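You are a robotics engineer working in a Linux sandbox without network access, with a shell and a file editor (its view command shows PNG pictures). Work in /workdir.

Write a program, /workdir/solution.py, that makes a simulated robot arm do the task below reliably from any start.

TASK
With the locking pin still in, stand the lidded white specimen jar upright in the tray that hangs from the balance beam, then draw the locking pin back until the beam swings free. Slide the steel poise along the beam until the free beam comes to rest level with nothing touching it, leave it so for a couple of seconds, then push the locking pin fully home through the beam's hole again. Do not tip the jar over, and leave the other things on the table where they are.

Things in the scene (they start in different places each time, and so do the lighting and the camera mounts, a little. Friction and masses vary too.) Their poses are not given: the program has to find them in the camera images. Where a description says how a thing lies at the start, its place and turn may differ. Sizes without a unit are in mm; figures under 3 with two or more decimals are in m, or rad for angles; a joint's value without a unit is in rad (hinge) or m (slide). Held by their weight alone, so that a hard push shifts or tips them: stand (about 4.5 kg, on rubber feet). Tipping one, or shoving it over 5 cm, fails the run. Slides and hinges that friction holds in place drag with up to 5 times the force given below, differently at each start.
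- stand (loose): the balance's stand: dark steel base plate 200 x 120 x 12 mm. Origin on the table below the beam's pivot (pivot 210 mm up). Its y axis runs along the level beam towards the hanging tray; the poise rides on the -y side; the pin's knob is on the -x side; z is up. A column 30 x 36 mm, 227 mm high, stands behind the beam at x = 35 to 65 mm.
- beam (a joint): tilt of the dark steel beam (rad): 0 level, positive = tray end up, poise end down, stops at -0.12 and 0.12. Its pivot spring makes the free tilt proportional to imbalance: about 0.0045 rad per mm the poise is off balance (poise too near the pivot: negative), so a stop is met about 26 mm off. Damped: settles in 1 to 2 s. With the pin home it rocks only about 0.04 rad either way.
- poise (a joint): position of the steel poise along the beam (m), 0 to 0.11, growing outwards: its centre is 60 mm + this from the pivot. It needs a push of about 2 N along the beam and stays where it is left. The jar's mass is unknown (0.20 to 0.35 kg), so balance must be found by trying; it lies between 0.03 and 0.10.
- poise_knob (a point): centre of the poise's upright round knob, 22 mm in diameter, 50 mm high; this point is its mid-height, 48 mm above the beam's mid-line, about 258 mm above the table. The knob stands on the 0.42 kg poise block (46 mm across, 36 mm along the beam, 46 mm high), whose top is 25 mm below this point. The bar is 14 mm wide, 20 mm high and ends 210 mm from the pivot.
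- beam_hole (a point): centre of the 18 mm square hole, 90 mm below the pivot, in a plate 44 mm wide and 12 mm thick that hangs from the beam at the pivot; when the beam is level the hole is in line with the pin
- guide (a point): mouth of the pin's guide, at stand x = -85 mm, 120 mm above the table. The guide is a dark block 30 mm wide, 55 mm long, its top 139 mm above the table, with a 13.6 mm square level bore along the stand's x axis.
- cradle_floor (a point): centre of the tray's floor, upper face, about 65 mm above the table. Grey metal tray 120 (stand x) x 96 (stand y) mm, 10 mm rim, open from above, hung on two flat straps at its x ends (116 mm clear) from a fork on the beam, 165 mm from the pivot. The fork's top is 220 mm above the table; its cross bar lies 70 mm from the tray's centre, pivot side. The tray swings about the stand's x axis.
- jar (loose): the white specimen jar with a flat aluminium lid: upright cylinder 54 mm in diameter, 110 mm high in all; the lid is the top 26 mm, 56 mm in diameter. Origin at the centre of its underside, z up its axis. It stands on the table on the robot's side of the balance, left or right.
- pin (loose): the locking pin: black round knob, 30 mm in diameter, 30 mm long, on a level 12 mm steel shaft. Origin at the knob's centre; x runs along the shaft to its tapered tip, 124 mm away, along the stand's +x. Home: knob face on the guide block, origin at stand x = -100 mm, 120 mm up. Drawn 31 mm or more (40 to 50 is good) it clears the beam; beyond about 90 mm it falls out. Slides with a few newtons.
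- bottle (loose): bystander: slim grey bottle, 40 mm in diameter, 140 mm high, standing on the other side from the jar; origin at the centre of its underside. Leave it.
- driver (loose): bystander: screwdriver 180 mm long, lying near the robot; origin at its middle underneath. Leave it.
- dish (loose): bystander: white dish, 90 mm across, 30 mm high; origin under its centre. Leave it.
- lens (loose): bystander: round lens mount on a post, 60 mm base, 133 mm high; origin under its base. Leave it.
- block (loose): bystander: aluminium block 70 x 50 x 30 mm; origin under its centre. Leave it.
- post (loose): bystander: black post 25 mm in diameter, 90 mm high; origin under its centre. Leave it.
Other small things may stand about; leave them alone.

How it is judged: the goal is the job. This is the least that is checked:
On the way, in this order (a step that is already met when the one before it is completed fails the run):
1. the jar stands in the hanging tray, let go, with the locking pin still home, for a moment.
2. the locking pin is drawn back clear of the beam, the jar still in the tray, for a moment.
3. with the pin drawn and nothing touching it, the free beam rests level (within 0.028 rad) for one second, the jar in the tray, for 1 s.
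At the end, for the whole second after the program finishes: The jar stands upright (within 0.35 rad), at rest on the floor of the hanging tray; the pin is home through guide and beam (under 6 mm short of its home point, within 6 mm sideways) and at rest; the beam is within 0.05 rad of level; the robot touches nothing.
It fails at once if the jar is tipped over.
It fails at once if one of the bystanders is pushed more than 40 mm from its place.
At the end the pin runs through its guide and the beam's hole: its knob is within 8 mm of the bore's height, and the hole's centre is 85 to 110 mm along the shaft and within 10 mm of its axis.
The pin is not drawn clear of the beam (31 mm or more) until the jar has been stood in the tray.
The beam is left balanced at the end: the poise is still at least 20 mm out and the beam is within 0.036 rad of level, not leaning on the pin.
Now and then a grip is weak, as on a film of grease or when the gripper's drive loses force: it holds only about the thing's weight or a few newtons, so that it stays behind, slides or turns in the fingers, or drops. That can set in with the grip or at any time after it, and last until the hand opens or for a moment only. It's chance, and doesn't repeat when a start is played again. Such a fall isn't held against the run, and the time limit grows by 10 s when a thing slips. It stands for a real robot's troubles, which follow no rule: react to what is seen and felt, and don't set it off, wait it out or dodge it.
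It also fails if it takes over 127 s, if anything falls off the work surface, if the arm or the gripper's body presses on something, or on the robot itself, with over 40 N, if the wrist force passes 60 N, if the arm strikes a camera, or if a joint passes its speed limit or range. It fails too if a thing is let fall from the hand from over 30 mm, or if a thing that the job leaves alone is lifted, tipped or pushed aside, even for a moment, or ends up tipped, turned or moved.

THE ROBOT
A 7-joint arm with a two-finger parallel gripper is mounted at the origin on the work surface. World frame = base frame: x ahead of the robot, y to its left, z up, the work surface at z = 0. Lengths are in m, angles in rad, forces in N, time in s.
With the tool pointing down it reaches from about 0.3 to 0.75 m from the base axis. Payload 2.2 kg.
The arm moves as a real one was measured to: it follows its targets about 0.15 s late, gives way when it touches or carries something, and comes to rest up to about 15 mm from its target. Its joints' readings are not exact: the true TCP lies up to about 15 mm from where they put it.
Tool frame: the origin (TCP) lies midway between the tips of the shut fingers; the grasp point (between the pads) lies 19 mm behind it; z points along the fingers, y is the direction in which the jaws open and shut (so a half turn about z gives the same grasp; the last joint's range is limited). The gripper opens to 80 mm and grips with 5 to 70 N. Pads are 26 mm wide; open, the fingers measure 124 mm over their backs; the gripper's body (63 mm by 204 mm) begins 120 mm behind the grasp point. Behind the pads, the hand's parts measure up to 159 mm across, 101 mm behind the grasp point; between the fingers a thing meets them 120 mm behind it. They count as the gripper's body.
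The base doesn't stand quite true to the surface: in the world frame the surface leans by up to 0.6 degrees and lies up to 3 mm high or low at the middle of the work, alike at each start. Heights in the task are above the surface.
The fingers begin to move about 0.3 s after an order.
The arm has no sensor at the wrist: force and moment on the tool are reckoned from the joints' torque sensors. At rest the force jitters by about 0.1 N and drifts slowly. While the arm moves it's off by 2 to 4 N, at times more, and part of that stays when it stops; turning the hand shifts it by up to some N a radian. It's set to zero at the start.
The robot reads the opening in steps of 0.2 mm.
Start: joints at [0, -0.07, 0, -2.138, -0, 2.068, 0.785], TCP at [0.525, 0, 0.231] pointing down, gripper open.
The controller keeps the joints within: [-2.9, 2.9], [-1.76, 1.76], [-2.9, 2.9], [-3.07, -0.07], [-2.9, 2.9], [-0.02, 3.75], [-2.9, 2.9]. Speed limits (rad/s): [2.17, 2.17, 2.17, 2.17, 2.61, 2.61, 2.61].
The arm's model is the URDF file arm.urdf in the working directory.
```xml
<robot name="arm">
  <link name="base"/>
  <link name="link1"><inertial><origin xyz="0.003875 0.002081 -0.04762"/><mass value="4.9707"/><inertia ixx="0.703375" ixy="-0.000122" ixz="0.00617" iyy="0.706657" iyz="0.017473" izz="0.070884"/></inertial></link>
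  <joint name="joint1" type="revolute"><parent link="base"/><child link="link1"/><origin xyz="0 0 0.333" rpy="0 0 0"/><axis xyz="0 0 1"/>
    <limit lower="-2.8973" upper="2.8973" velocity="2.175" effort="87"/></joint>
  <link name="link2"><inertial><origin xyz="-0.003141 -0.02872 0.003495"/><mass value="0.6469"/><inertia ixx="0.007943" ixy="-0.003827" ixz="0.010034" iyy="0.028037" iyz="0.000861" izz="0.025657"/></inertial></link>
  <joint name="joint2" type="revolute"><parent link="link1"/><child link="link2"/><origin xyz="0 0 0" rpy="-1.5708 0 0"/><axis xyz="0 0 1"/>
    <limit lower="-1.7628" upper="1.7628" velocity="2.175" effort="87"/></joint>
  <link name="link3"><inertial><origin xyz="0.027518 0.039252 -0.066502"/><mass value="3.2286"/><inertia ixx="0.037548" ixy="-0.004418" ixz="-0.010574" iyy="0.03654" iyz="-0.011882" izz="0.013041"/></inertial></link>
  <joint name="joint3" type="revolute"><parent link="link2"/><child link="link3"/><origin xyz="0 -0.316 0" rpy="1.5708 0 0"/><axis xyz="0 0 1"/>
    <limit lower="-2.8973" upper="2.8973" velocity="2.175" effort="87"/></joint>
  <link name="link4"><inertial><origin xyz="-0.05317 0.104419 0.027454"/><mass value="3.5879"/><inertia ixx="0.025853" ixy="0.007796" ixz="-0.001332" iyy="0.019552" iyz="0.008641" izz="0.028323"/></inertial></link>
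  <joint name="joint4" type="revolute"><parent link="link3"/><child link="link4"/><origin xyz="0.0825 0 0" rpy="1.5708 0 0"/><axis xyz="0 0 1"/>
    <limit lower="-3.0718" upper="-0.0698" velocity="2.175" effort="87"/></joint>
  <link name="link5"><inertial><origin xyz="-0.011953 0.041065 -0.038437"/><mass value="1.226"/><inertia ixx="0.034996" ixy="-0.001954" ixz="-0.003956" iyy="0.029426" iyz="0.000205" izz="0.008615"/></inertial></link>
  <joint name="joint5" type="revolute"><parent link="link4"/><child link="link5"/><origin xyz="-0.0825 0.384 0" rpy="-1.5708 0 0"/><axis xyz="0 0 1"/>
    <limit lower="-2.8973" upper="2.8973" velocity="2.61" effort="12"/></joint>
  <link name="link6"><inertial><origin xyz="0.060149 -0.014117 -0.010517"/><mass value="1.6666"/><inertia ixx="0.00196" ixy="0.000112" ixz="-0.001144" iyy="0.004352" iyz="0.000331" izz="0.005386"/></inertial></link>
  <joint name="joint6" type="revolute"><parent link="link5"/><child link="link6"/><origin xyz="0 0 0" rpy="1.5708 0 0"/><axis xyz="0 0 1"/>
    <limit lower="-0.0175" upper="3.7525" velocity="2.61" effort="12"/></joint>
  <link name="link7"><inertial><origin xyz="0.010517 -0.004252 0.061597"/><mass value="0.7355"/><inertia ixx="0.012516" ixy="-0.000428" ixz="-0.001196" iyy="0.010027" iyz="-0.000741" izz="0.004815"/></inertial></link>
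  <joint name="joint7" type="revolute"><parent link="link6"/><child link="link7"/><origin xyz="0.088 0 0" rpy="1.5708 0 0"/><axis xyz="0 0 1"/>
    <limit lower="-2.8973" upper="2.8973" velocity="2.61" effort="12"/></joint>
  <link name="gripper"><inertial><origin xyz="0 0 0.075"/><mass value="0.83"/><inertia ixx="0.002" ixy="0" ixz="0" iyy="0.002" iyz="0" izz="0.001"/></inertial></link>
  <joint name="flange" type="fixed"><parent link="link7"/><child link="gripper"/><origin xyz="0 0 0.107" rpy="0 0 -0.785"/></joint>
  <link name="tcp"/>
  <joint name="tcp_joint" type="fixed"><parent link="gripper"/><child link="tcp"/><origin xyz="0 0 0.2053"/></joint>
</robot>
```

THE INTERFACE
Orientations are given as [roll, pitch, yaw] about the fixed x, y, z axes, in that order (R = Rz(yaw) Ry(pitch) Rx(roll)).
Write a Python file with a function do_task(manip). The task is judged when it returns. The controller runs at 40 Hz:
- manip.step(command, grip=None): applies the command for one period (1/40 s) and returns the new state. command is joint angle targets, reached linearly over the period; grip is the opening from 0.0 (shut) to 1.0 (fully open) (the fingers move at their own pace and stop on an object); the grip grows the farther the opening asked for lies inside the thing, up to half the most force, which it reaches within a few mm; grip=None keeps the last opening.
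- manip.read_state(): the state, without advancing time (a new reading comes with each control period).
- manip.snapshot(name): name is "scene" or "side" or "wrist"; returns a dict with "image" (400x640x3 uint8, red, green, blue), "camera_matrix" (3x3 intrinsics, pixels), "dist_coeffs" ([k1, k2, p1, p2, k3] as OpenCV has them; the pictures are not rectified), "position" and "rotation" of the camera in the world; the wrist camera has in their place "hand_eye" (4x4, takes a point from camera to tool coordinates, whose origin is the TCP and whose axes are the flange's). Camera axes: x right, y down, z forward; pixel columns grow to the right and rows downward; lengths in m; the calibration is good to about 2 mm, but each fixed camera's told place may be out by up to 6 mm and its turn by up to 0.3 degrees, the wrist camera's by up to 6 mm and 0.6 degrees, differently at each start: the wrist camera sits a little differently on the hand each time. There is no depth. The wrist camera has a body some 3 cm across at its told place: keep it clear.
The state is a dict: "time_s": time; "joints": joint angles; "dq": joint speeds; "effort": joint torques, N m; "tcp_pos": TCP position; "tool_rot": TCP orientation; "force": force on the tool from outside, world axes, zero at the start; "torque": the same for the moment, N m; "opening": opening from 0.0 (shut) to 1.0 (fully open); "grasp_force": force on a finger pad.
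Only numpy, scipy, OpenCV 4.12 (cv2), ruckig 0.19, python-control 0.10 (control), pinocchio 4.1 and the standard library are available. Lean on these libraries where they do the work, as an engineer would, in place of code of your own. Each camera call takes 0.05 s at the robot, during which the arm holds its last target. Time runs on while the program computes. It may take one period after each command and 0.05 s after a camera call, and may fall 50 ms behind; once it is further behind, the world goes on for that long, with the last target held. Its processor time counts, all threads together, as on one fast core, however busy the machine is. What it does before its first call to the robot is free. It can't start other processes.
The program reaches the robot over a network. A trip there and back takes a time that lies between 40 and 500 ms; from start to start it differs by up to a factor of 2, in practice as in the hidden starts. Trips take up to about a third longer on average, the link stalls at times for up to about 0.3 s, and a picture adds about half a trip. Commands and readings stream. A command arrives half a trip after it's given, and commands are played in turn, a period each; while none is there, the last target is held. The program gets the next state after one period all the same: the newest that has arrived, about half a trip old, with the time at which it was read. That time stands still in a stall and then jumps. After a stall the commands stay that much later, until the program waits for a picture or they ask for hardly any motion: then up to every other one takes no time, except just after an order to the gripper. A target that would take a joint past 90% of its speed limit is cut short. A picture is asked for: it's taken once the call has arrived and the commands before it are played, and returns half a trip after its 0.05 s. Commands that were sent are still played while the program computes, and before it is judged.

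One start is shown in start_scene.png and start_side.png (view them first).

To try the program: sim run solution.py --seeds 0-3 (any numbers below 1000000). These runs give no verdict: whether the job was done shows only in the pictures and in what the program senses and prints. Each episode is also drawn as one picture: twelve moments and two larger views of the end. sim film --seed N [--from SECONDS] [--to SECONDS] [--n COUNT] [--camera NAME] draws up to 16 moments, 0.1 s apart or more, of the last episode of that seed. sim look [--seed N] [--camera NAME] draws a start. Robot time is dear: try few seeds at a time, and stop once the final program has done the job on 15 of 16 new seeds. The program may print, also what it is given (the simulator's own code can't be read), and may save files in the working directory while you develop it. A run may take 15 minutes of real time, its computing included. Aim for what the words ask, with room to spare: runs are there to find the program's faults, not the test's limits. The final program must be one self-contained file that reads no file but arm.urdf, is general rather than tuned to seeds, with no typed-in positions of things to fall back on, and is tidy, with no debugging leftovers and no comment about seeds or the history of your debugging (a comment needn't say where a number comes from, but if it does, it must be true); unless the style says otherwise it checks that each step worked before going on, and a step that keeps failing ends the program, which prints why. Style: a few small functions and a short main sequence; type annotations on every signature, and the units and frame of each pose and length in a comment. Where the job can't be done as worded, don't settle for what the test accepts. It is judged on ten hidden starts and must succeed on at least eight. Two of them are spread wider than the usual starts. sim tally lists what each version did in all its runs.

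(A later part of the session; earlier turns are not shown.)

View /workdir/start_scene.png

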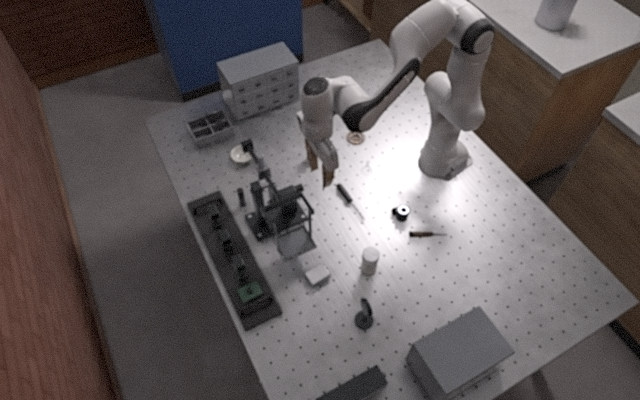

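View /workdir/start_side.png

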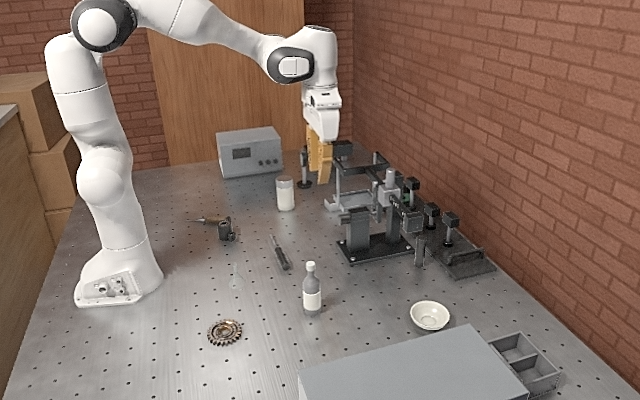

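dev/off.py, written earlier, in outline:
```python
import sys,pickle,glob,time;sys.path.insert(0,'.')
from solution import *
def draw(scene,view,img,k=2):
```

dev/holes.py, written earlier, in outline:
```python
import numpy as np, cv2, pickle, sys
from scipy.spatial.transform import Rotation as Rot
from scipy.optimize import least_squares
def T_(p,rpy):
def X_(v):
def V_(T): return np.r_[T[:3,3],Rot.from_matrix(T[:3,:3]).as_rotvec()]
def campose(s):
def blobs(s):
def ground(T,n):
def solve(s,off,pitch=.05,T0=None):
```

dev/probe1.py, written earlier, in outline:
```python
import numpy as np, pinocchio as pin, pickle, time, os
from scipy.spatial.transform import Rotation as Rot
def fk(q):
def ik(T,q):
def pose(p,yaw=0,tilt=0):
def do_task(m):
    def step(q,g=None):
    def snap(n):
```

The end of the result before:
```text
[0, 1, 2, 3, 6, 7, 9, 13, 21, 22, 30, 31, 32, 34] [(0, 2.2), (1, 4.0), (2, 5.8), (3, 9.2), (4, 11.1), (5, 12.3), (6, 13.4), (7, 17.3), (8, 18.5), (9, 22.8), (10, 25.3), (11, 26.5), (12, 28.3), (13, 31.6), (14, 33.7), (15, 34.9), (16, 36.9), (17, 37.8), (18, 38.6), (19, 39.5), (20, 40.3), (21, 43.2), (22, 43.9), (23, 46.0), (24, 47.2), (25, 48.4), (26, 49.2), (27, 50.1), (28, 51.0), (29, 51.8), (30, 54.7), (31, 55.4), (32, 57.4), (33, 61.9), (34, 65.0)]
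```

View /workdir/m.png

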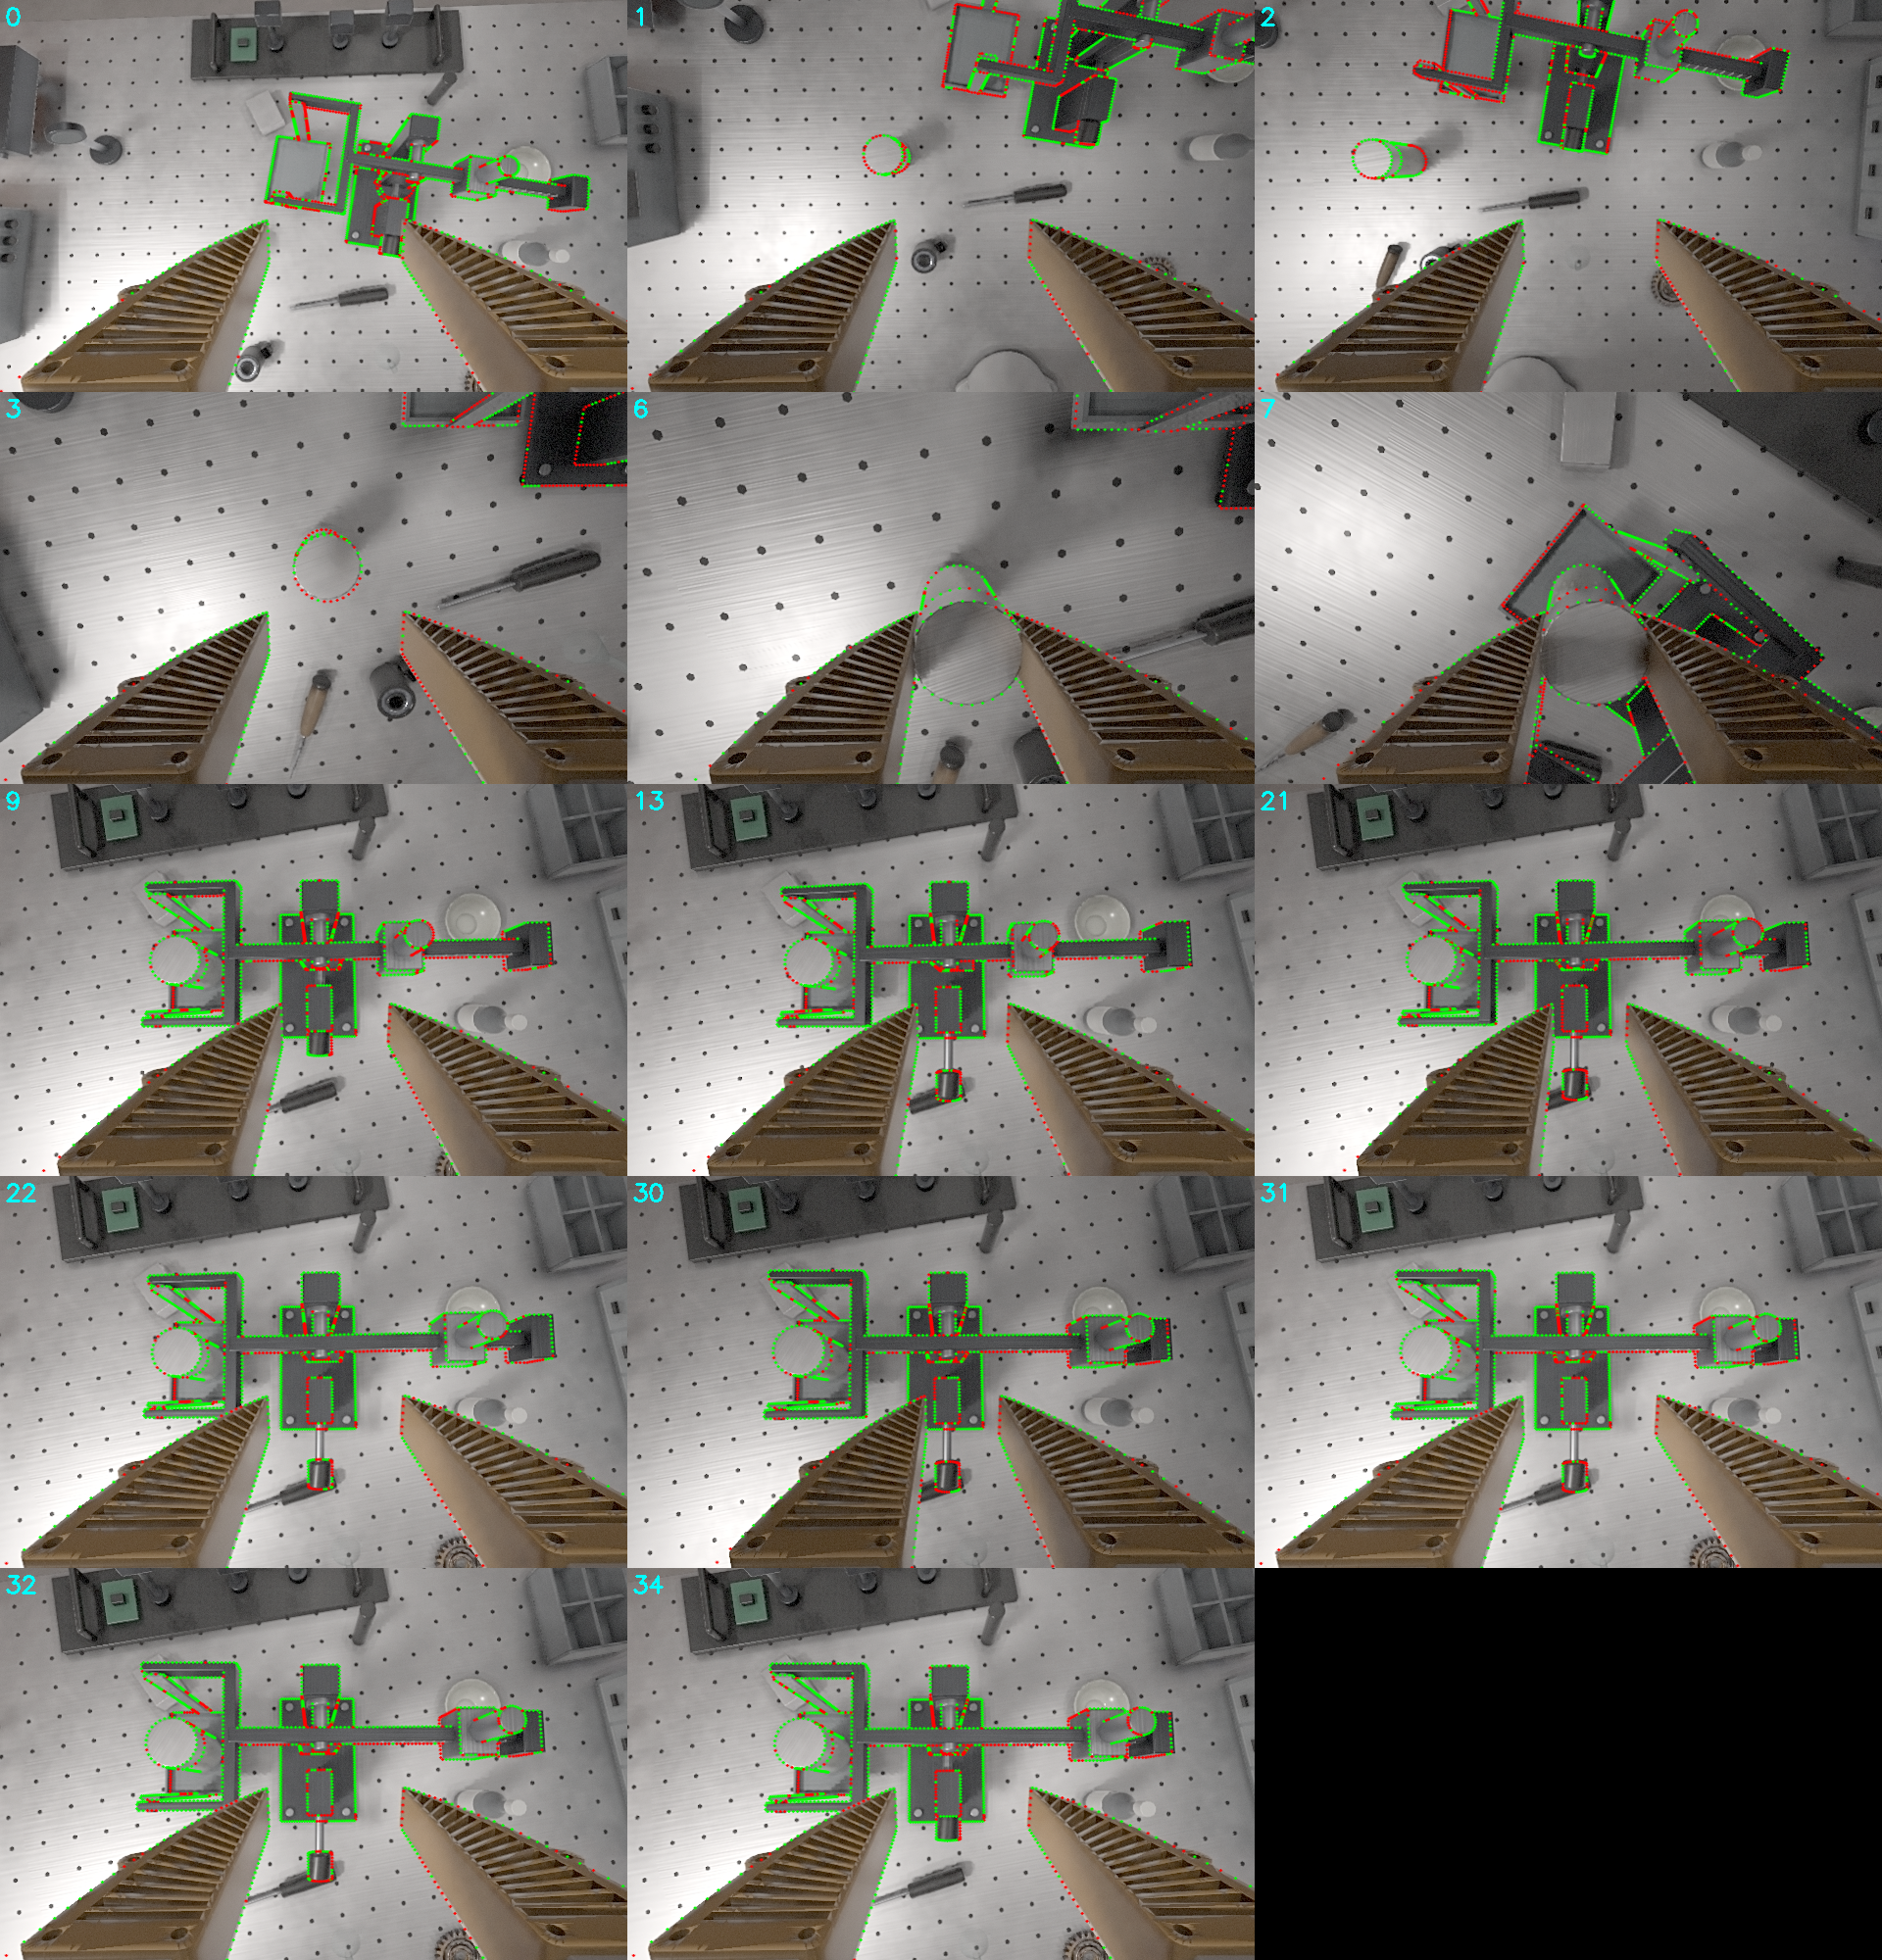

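```bash
cd /workdir; (cat solution.py; sed -n '/^import pickle/p;/^class Rec/,/^def do_task/p' dev/wrap_tail.py; cat <<'E'
    m=Rec(m);scene=Scene();arm=Arm(m,scene)
    arm.move(raised(arm.pose(),CLEAR_HEIGHT),FIRST_VIEW);arm.look()
    arm.move((0.36,0.13,0.36,0,-.12,0));arm.look()
    arm.move((0.36,-0.13,0.36,0,-.12,0));arm.look();m.snapshot('side')
    name=f"data/s_{int(m.shots[0]['image'].sum())%100000}.pkl";print(name)
    pickle.dump(([],m.shots),open(name,'wb'))
E
) > dev/probe3.py; time sim run dev/probe3.py --seeds 20-31 | grep -E "ran|data"
```

```text
seed 20: ran (7.37 s)
    data/s_75468.pkl
seed 21: ran (8.27 s)
    data/s_5117.pkl
seed 22: ran (7.27 s)
    data/s_52451.pkl
seed 23: ran (7.67 s)
    data/s_19333.pkl
seed 24: ran (8.17 s)
    data/s_91621.pkl
seed 25: ran (7.68 s)
    data/s_46549.pkl
seed 26: ran (8.03 s)
    data/s_6670.pkl
seed 27: ran (7.83 s)
    data/s_82672.pkl
seed 28: ran (7.46 s)
    data/s_7811.pkl
seed 29: ran (7.67 s)
    data/s_75167.pkl
seed 30: ran (8.24 s)
    data/s_36500.pkl
seed 31: ran (8.05 s)
    data/s_94012.pkl

real	2m13.288s
user	0m0.068s
sys	0m0.047s
```

```bash
cd /workdir; cat > dev/off2.py <<'E'
from off import *
cv2.setNumThreads(1)
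ims=[];T=time.process_time;out=[]
for f in sorted(glob.glob('data/s_*'))+sorted(glob.glob('data/r_*')):
    sh=[s for s in pickle.load(open(f,'rb'))[1] if s['name']=='wrist'][:3];V=[View(s,s['state']) for s in sh]
    sc=Scene();find_fingers(sc,V[0]);find_balance(sc,V[0]);find_moving_parts(sc,V[0]);sc.fit(V[0],[Part.POISE])
    r=[sc.fit(v,RIGID_PARTS+FINGERS) for v in V];print(f,sc.x[STAND],sc.x[MOUNT][:3],sc.x[[TILT,POISE]],r[0].round(2))
    t=T();c=jar_candidates(sc,V);out.append((sc.x.copy(),sc.covariance.copy(),sh));sc.assume(JAR,(*c[0],0,0,0),(.004,.004,0,0,0,0));print('   ',round(T()-t,2),np.round([sc.fit(v,[Part.JAR],(3,2))[Part.JAR] for v in V],2))
    w=apply(transform(sc.x[STAND][:3],sc.x[STAND][3:]),c[0]);i=2 if w[1]>0 else 1;i=3-i if abs(w[1])>.3 else i
    ims.append(draw(sc,V[i],sh[i]['image'],1)[:280])
pickle.dump(out,open('data/surv.pkl','wb'))
ims+=[ims[0]*0]*(-len(ims)%3)
cv2.imwrite('m.png',np.vstack([np.hstack(ims[i:i+3]) for i in range(0,len(ims),3)]))
E
export OMP_NUM_THREADS=1 OPENBLAS_NUM_THREADS=1; python dev/off2.py
```

View /workdir/m.png

```text
data/s_19333.pkl [ 0.5775  0.123  -0.0014  0.0013 -0.0073 -0.155 ] [-0.0005 -0.0016  0.0065] [0.0645 0.0088] [0.65 0.8  0.67 0.   0.   0.   0.53 0.67]
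[(8.3, array([-0.252, -0.491])), (5.1, array([-0.312, -0.041])), (5.0, array([-0.252, -0.488])), (4.9, array([-0.136, -0.034]))]
    0.42 [0.  0.2 0. ]
data/s_36500.pkl [ 0.675  -0.0341 -0.0015  0.0021 -0.0099  0.0311] [-0.001  -0.0032 -0.002 ] [0.0558 0.0116] [0.69 0.73 0.67 0.   0.45 0.   0.79 0.76]
[(41.1, array([-0.316,  0.442])), (10.4, array([-0.331, -0.195])), (8.9, array([-0.399,  0.191])), (8.3, array([-0.264,  0.465]))]
    0.75 [0.76 0.69 1.09]
data/s_46549.pkl [ 0.5243 -0.1262 -0.0026 -0.0011 -0.0056 -0.0492] [ 0.0028 -0.0035  0.0038] [0.0541 0.0054] [0.64 0.72 0.67 0.   0.   0.   0.75 0.79]
[(27.0, array([-0.14 ,  0.364])), (9.0, array([-0.084,  0.034])), (5.9, array([-0.08 ,  0.052])), (5.8, array([-0.061, -0.131]))]
    0.39 [0.   0.82 0.72]
data/s_5117.pkl [ 0.6355 -0.1134 -0.0023 -0.0031 -0.0038 -0.1573] [0.     0.0009 0.0079] [0.0575 0.0127] [0.61 0.86 0.82 0.   0.56 0.   0.68 0.63]
[(30.6, array([-0.181,  0.42 ])), (9.2, array([-0.181,  0.409])), (8.9, array([-0.399,  0.18 ])), (5.8, array([-0.073,  0.495]))]
    0.6 [0.71 0.59 0.87]
data/s_52451.pkl [ 0.662  -0.0718 -0.0028 -0.0021 -0.0062  0.0449] [-0.0006 -0.0027  0.006 ] [0.0573 0.0101] [0.65 0.81 0.69 0.   0.69 0.   0.74 0.71]
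[(24.9, array([-0.29 ,  0.416])), (19.7, array([-0.29 ,  0.409])), (10.5, array([-0.29 , -0.199])), (8.7, array([-0.384,  0.217]))]
    0.55 [0.   0.75 0.8 ]
data/s_6670.pkl [ 0.6134 -0.0255 -0.0026 -0.0043 -0.0082  0.0746] [ 0.001  -0.0047  0.0027] [0.051  0.0044] [0.65 0.84 0.78 0.   0.7  0.   0.56 0.83]
[(32.3, array([-0.125, -0.319])), (7.4, array([-0.17 ,  0.045])), (7.4, array([-0.41 , -0.315])), (5.6, array([-0.331, -0.289]))]
    0.54 [0.66 0.86 0.7 ]
data/s_75167.pkl [ 0.648  -0.078  -0.0019  0.0018 -0.0066 -0.0888] [ 0.     -0.0041  0.0039] [0.0559 0.0044] [0.65 0.73 0.76 0.   0.41 0.   0.46 0.58]
[(42.2, array([-0.178,  0.311])), (16.1, array([-0.234,  0.319])), (10.1, array([-0.245, -0.195])), (9.0, array([-0.069, -0.27 ]))]
    0.67 [0.74 0.82 0.81]
data/s_75468.pkl [ 0.5996 -0.1091 -0.0021 -0.0014 -0.0062  0.0032] [-0.0004  0.0004  0.0023] [0.0535 0.0087] [0.61 0.68 0.83 0.   0.35 0.   0.83 0.76]
[(22.9, array([-0.174,  0.304])), (10.2, array([-0.342, -0.221])), (9.3, array([-0.23 , -0.203])), (7.7, array([-0.328, -0.326]))]
    0.59 [0.  0.7 0.8]
data/s_7811.pkl [ 0.6364  0.0414 -0.0018  0.0004 -0.0084 -0.1742] [0.0018 0.0023 0.0024] [0.0593 0.0141] [0.75 0.8  0.74 0.   0.72 0.   0.74 0.61]
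[(47.7, array([-0.208,  0.187])), (32.0, array([-0.208,  0.184])), (9.7, array([-0.376,  0.022])), (6.9, array([-0.084, -0.038]))]
    0.63 [0.83 0.59 0.77]
data/s_82672.pkl [ 0.518  -0.1363 -0.004  -0.0077 -0.0098 -0.0691] [-0.0033  0.0012 -0.0001] [0.0978 0.0193] [0.4  0.6  0.74 0.   0.4  0.   0.79 0.71]
[(8.0, array([-0.08 ,  0.034])), (6.4, array([-0.136,  0.345])), (5.8, array([-0.26 , -0.255])), (5.4, array([-0.144, -0.049]))]
    0.47 [0.24 0.55 0.5 ]
data/s_91621.pkl [ 0.5434 -0.1125 -0.0027 -0.0029 -0.0112 -0.0124] [0.0039 0.0051 0.0014] [0.0515 0.0148] [0.51 0.71 0.79 0.   0.3  0.   0.56 0.76]
[(45.3, array([-0.058, -0.169])), (11.0, array([-0.189,  0.131])), (9.7, array([-0.065,  0.382])), (9.6, array([-0.159,  0.405]))]
    0.45 [0.72 0.81 0.73]
data/s_94012.pkl [ 0.5439 -0.078  -0.0039  0.0003 -0.0052 -0.0171] [-0.0035  0.0019  0.0071] [0.0497 0.0062] [0.64 0.79 0.79 0.   0.56 0.   0.59 0.64]
[(26.1, array([-0.256,  0.42 ])), (14.3, array([-0.252,  0.409])), (7.7, array([-0.099, -0.034])), (5.7, array([-0.267,  0.214]))]
    0.31 [0.   0.85 0.78]
data/r_12534.pkl [ 0.5597 -0.1069 -0.0044  0.0002 -0.0042 -0.1781] [-0.0022 -0.0047  0.0073] [0.0443 0.0175] [0.66 0.73 0.8  0.   0.69 0.   0.59 0.95]
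[(13.0, array([-0.178,  0.277])), (10.4, array([-0.073, -0.233])), (9.4, array([-0.249, -0.296])), (8.3, array([-0.204,  0.472]))]
    0.53 [0.   0.59 0.7 ]
```

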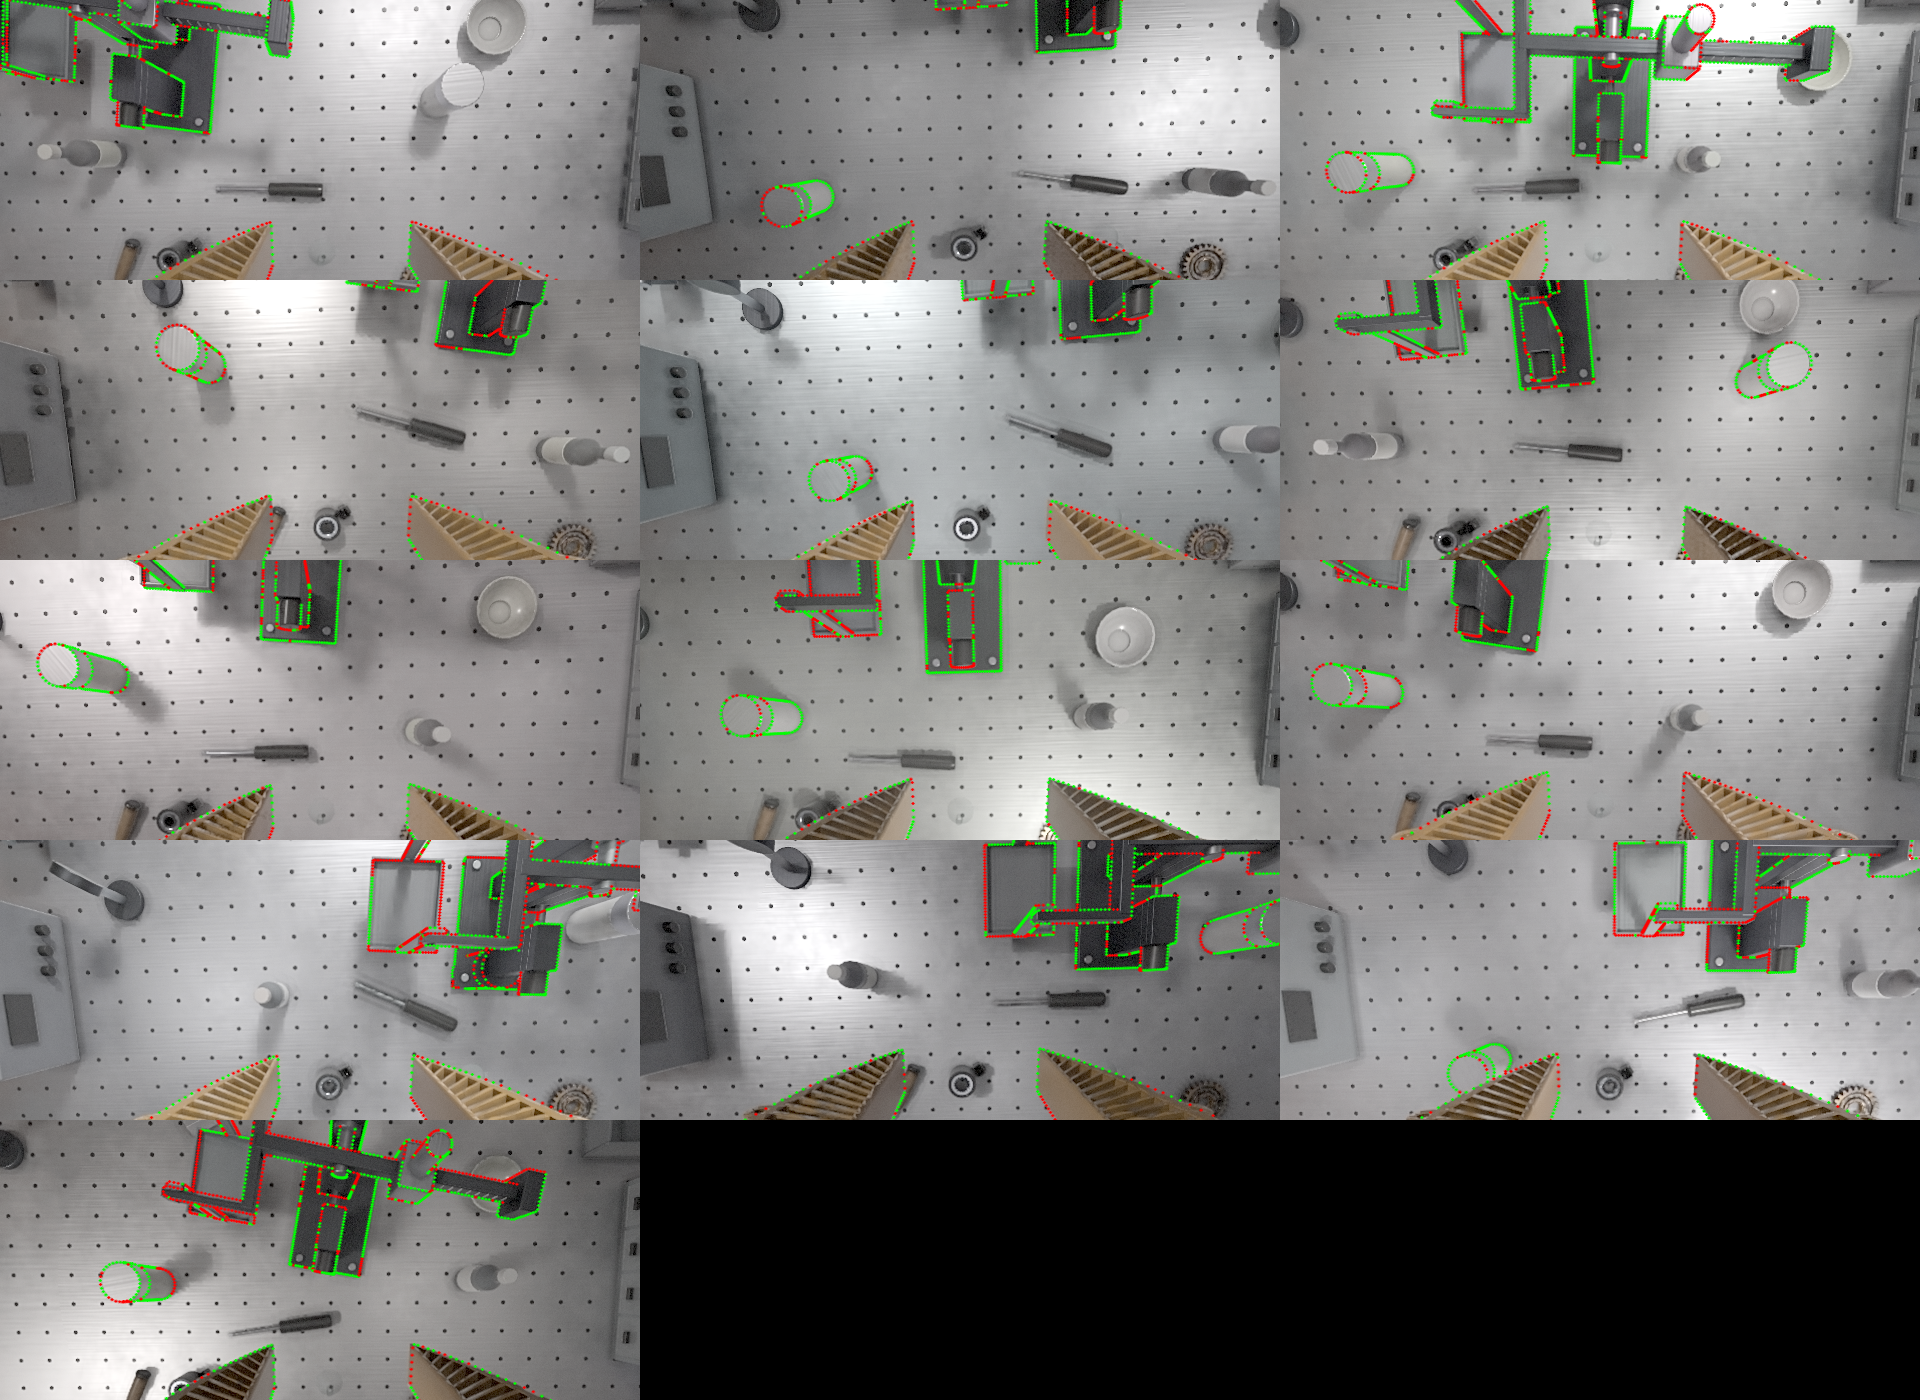

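```bash
cd /workdir; cat > dev/pool.py <<'E'
from holes import *
from probe1 import fk
import glob
base0=np.array([0.0004,-0.0094,0.0039,0.0019,0.0085,-0.0001]);off0=np.array([0,.0036,.002,-.002,.0235,-.013,.0121])
runs=[]
for f in sorted(glob.glob('data/[sr]_*')+glob.glob('data/p[12]_*')):
    sh=[s for s in pickle.load(open(f,'rb'))[1] if s['name']=='wrist'];sh=sh[:9] if 'data/p' in f else sh[:14];keep=[]
    for s in sh:
        try:
            T,n,e=solve(s,np.array([0,-.010]),T0=X_(base0)@fk(s['state']['joints']+off0)@s['hand_eye'])
        except Exception: continue
        if n>45 and e<.15: s['T']=T;keep.append(s)
    runs.append((f,keep))
N=len(runs);print([len(k) for f,k in runs])
def res(v,i):
    return np.array([V_(np.linalg.inv(s['T'])@X_(v[:6])@fk(s['state']['joints']+v[6:13])@s['hand_eye']@X_(v[13+6*i:19+6*i]))*1000 for s in runs[i][1]])
def r(v): return np.r_[np.concatenate([(res(v,i)/[.4,.4,.4,.8,.8,.8]).ravel() for i in range(N)]),v[:6]/.03,v[6:13]/.015,(v[13:].reshape(-1,6)/([.003]*3+[.005]*3)).ravel()]
o=least_squares(r,np.r_[base0,off0,np.zeros(6*N)],x_scale=.01,loss='soft_l1',max_nfev=12);v=o.x;print(v[:6],v[6:13])
for i,(f,k) in enumerate(runs):
    print(f,v[13+6*i:19+6*i]*1000,np.sqrt((res(v,i)**2).mean(0)).round(1))
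    for s in k:s['mount']=v[13+6*i:19+6*i]
pickle.dump(runs,open('data/pool.pkl','wb'))
E
export OMP_NUM_THREADS=1 OPENBLAS_NUM_THREADS=1; time python dev/pool.py 2>&1 | grep -v -i warn
```

```text
[9, 9, 9, 9, 8, 3, 3, 3, 3, 3, 3, 3, 3, 3, 3, 3, 3]
[-0.0008 -0.01    0.0059  0.0015  0.0112  0.    ] [ 0.0001  0.0019  0.0024 -0.0023  0.0242 -0.0123  0.0152]
data/p1_0.pkl [-2.6551 -2.9413  0.409   2.1913  7.2714  4.137 ] [0.1 0.1 0.1 0.5 0.2 0.1]
data/p2_33017.pkl [ 2.7173 -1.1585  0.4994  1.8876 -4.1866 -6.789 ] [0.1 0.1 0.1 0.4 0.2 0.1]
data/p2_3762.pkl [ 3.3723 -2.1835 -4.1036  0.2265  3.9912  2.8517] [0.1 0.1 0.1 0.4 0.2 0.1]
data/p2_77742.pkl [-2.079  -0.894   1.4104 -5.9856 -2.0561 -0.9426] [0.1 0.1 0.1 0.5 0.2 0.1]
data/r_12534.pkl [-2.6557 -2.7835  0.4351  2.4027  7.1601  4.0805] [0.1 0.1 0.1 0.5 0.3 0.1]
data/s_19333.pkl [-0.1837 -1.5675  3.4139  6.1705 -3.7856 -5.8015] [0.1 0.1 0.3 0.3 1.  0.8]
data/s_36500.pkl [-0.7952 -3.3178 -3.213  -6.1653  6.0468  1.1962] [0.1 0.1 0.2 0.5 0.3 0. ]
data/s_46549.pkl [ 3.1932 -3.0417 -0.4979 -3.7874  5.7254  4.2871] [0.1 0.1 0.  0.3 0.3 0.8]
data/s_5117.pkl [ 0.8985  1.5002  1.5495 -0.4131 -6.2046 -0.7071] [0.1 0.  0.1 0.1 0.1 0.1]
data/s_52451.pkl [-0.0864 -1.9227 -2.7482 -3.9751 -3.8585  4.8861] [0.1 0.1 0.  0.4 1.  1. ]
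data/s_6670.pkl [ 0.1927 -4.0085 -0.3085  5.5291  6.0207 -6.1843] [0.1 0.1 0.  1.2 0.2 0.4]
data/s_75167.pkl [-0.2217 -3.757   1.4716 -0.5558  0.4354  6.2722] [0.1 0.1 0.  0.2 0.2 1.4]
data/s_75468.pkl [-0.352   0.9351  1.7093  6.2481  2.6249  1.5857] [0.1 0.  0.  0.8 0.1 0. ]
data/s_7811.pkl [ 3.116   2.15   -1.6649 -6.2704 -3.6954 -2.164 ] [0.1 0.1 0.1 1.6 1.  0.1]
data/s_82672.pkl [-2.2947  0.4832 -2.3632 -2.8035 -6.2632 -0.3549] [0.1 0.  0.  0.1 0.8 0. ]
data/s_91621.pkl [ 4.2581  5.3278 -1.0889 -2.2273  3.1694  3.9161] [0.1 0.5 0.  0.2 0.1 0.6]
data/s_94012.pkl [-3.1802  2.5665  0.9116  2.3035 -6.2275 -6.3174] [0.2 0.9 0.  0.2 0.3 2.3]

real	0m44.593s
user	0m40.971s
sys	0m2.088s
```

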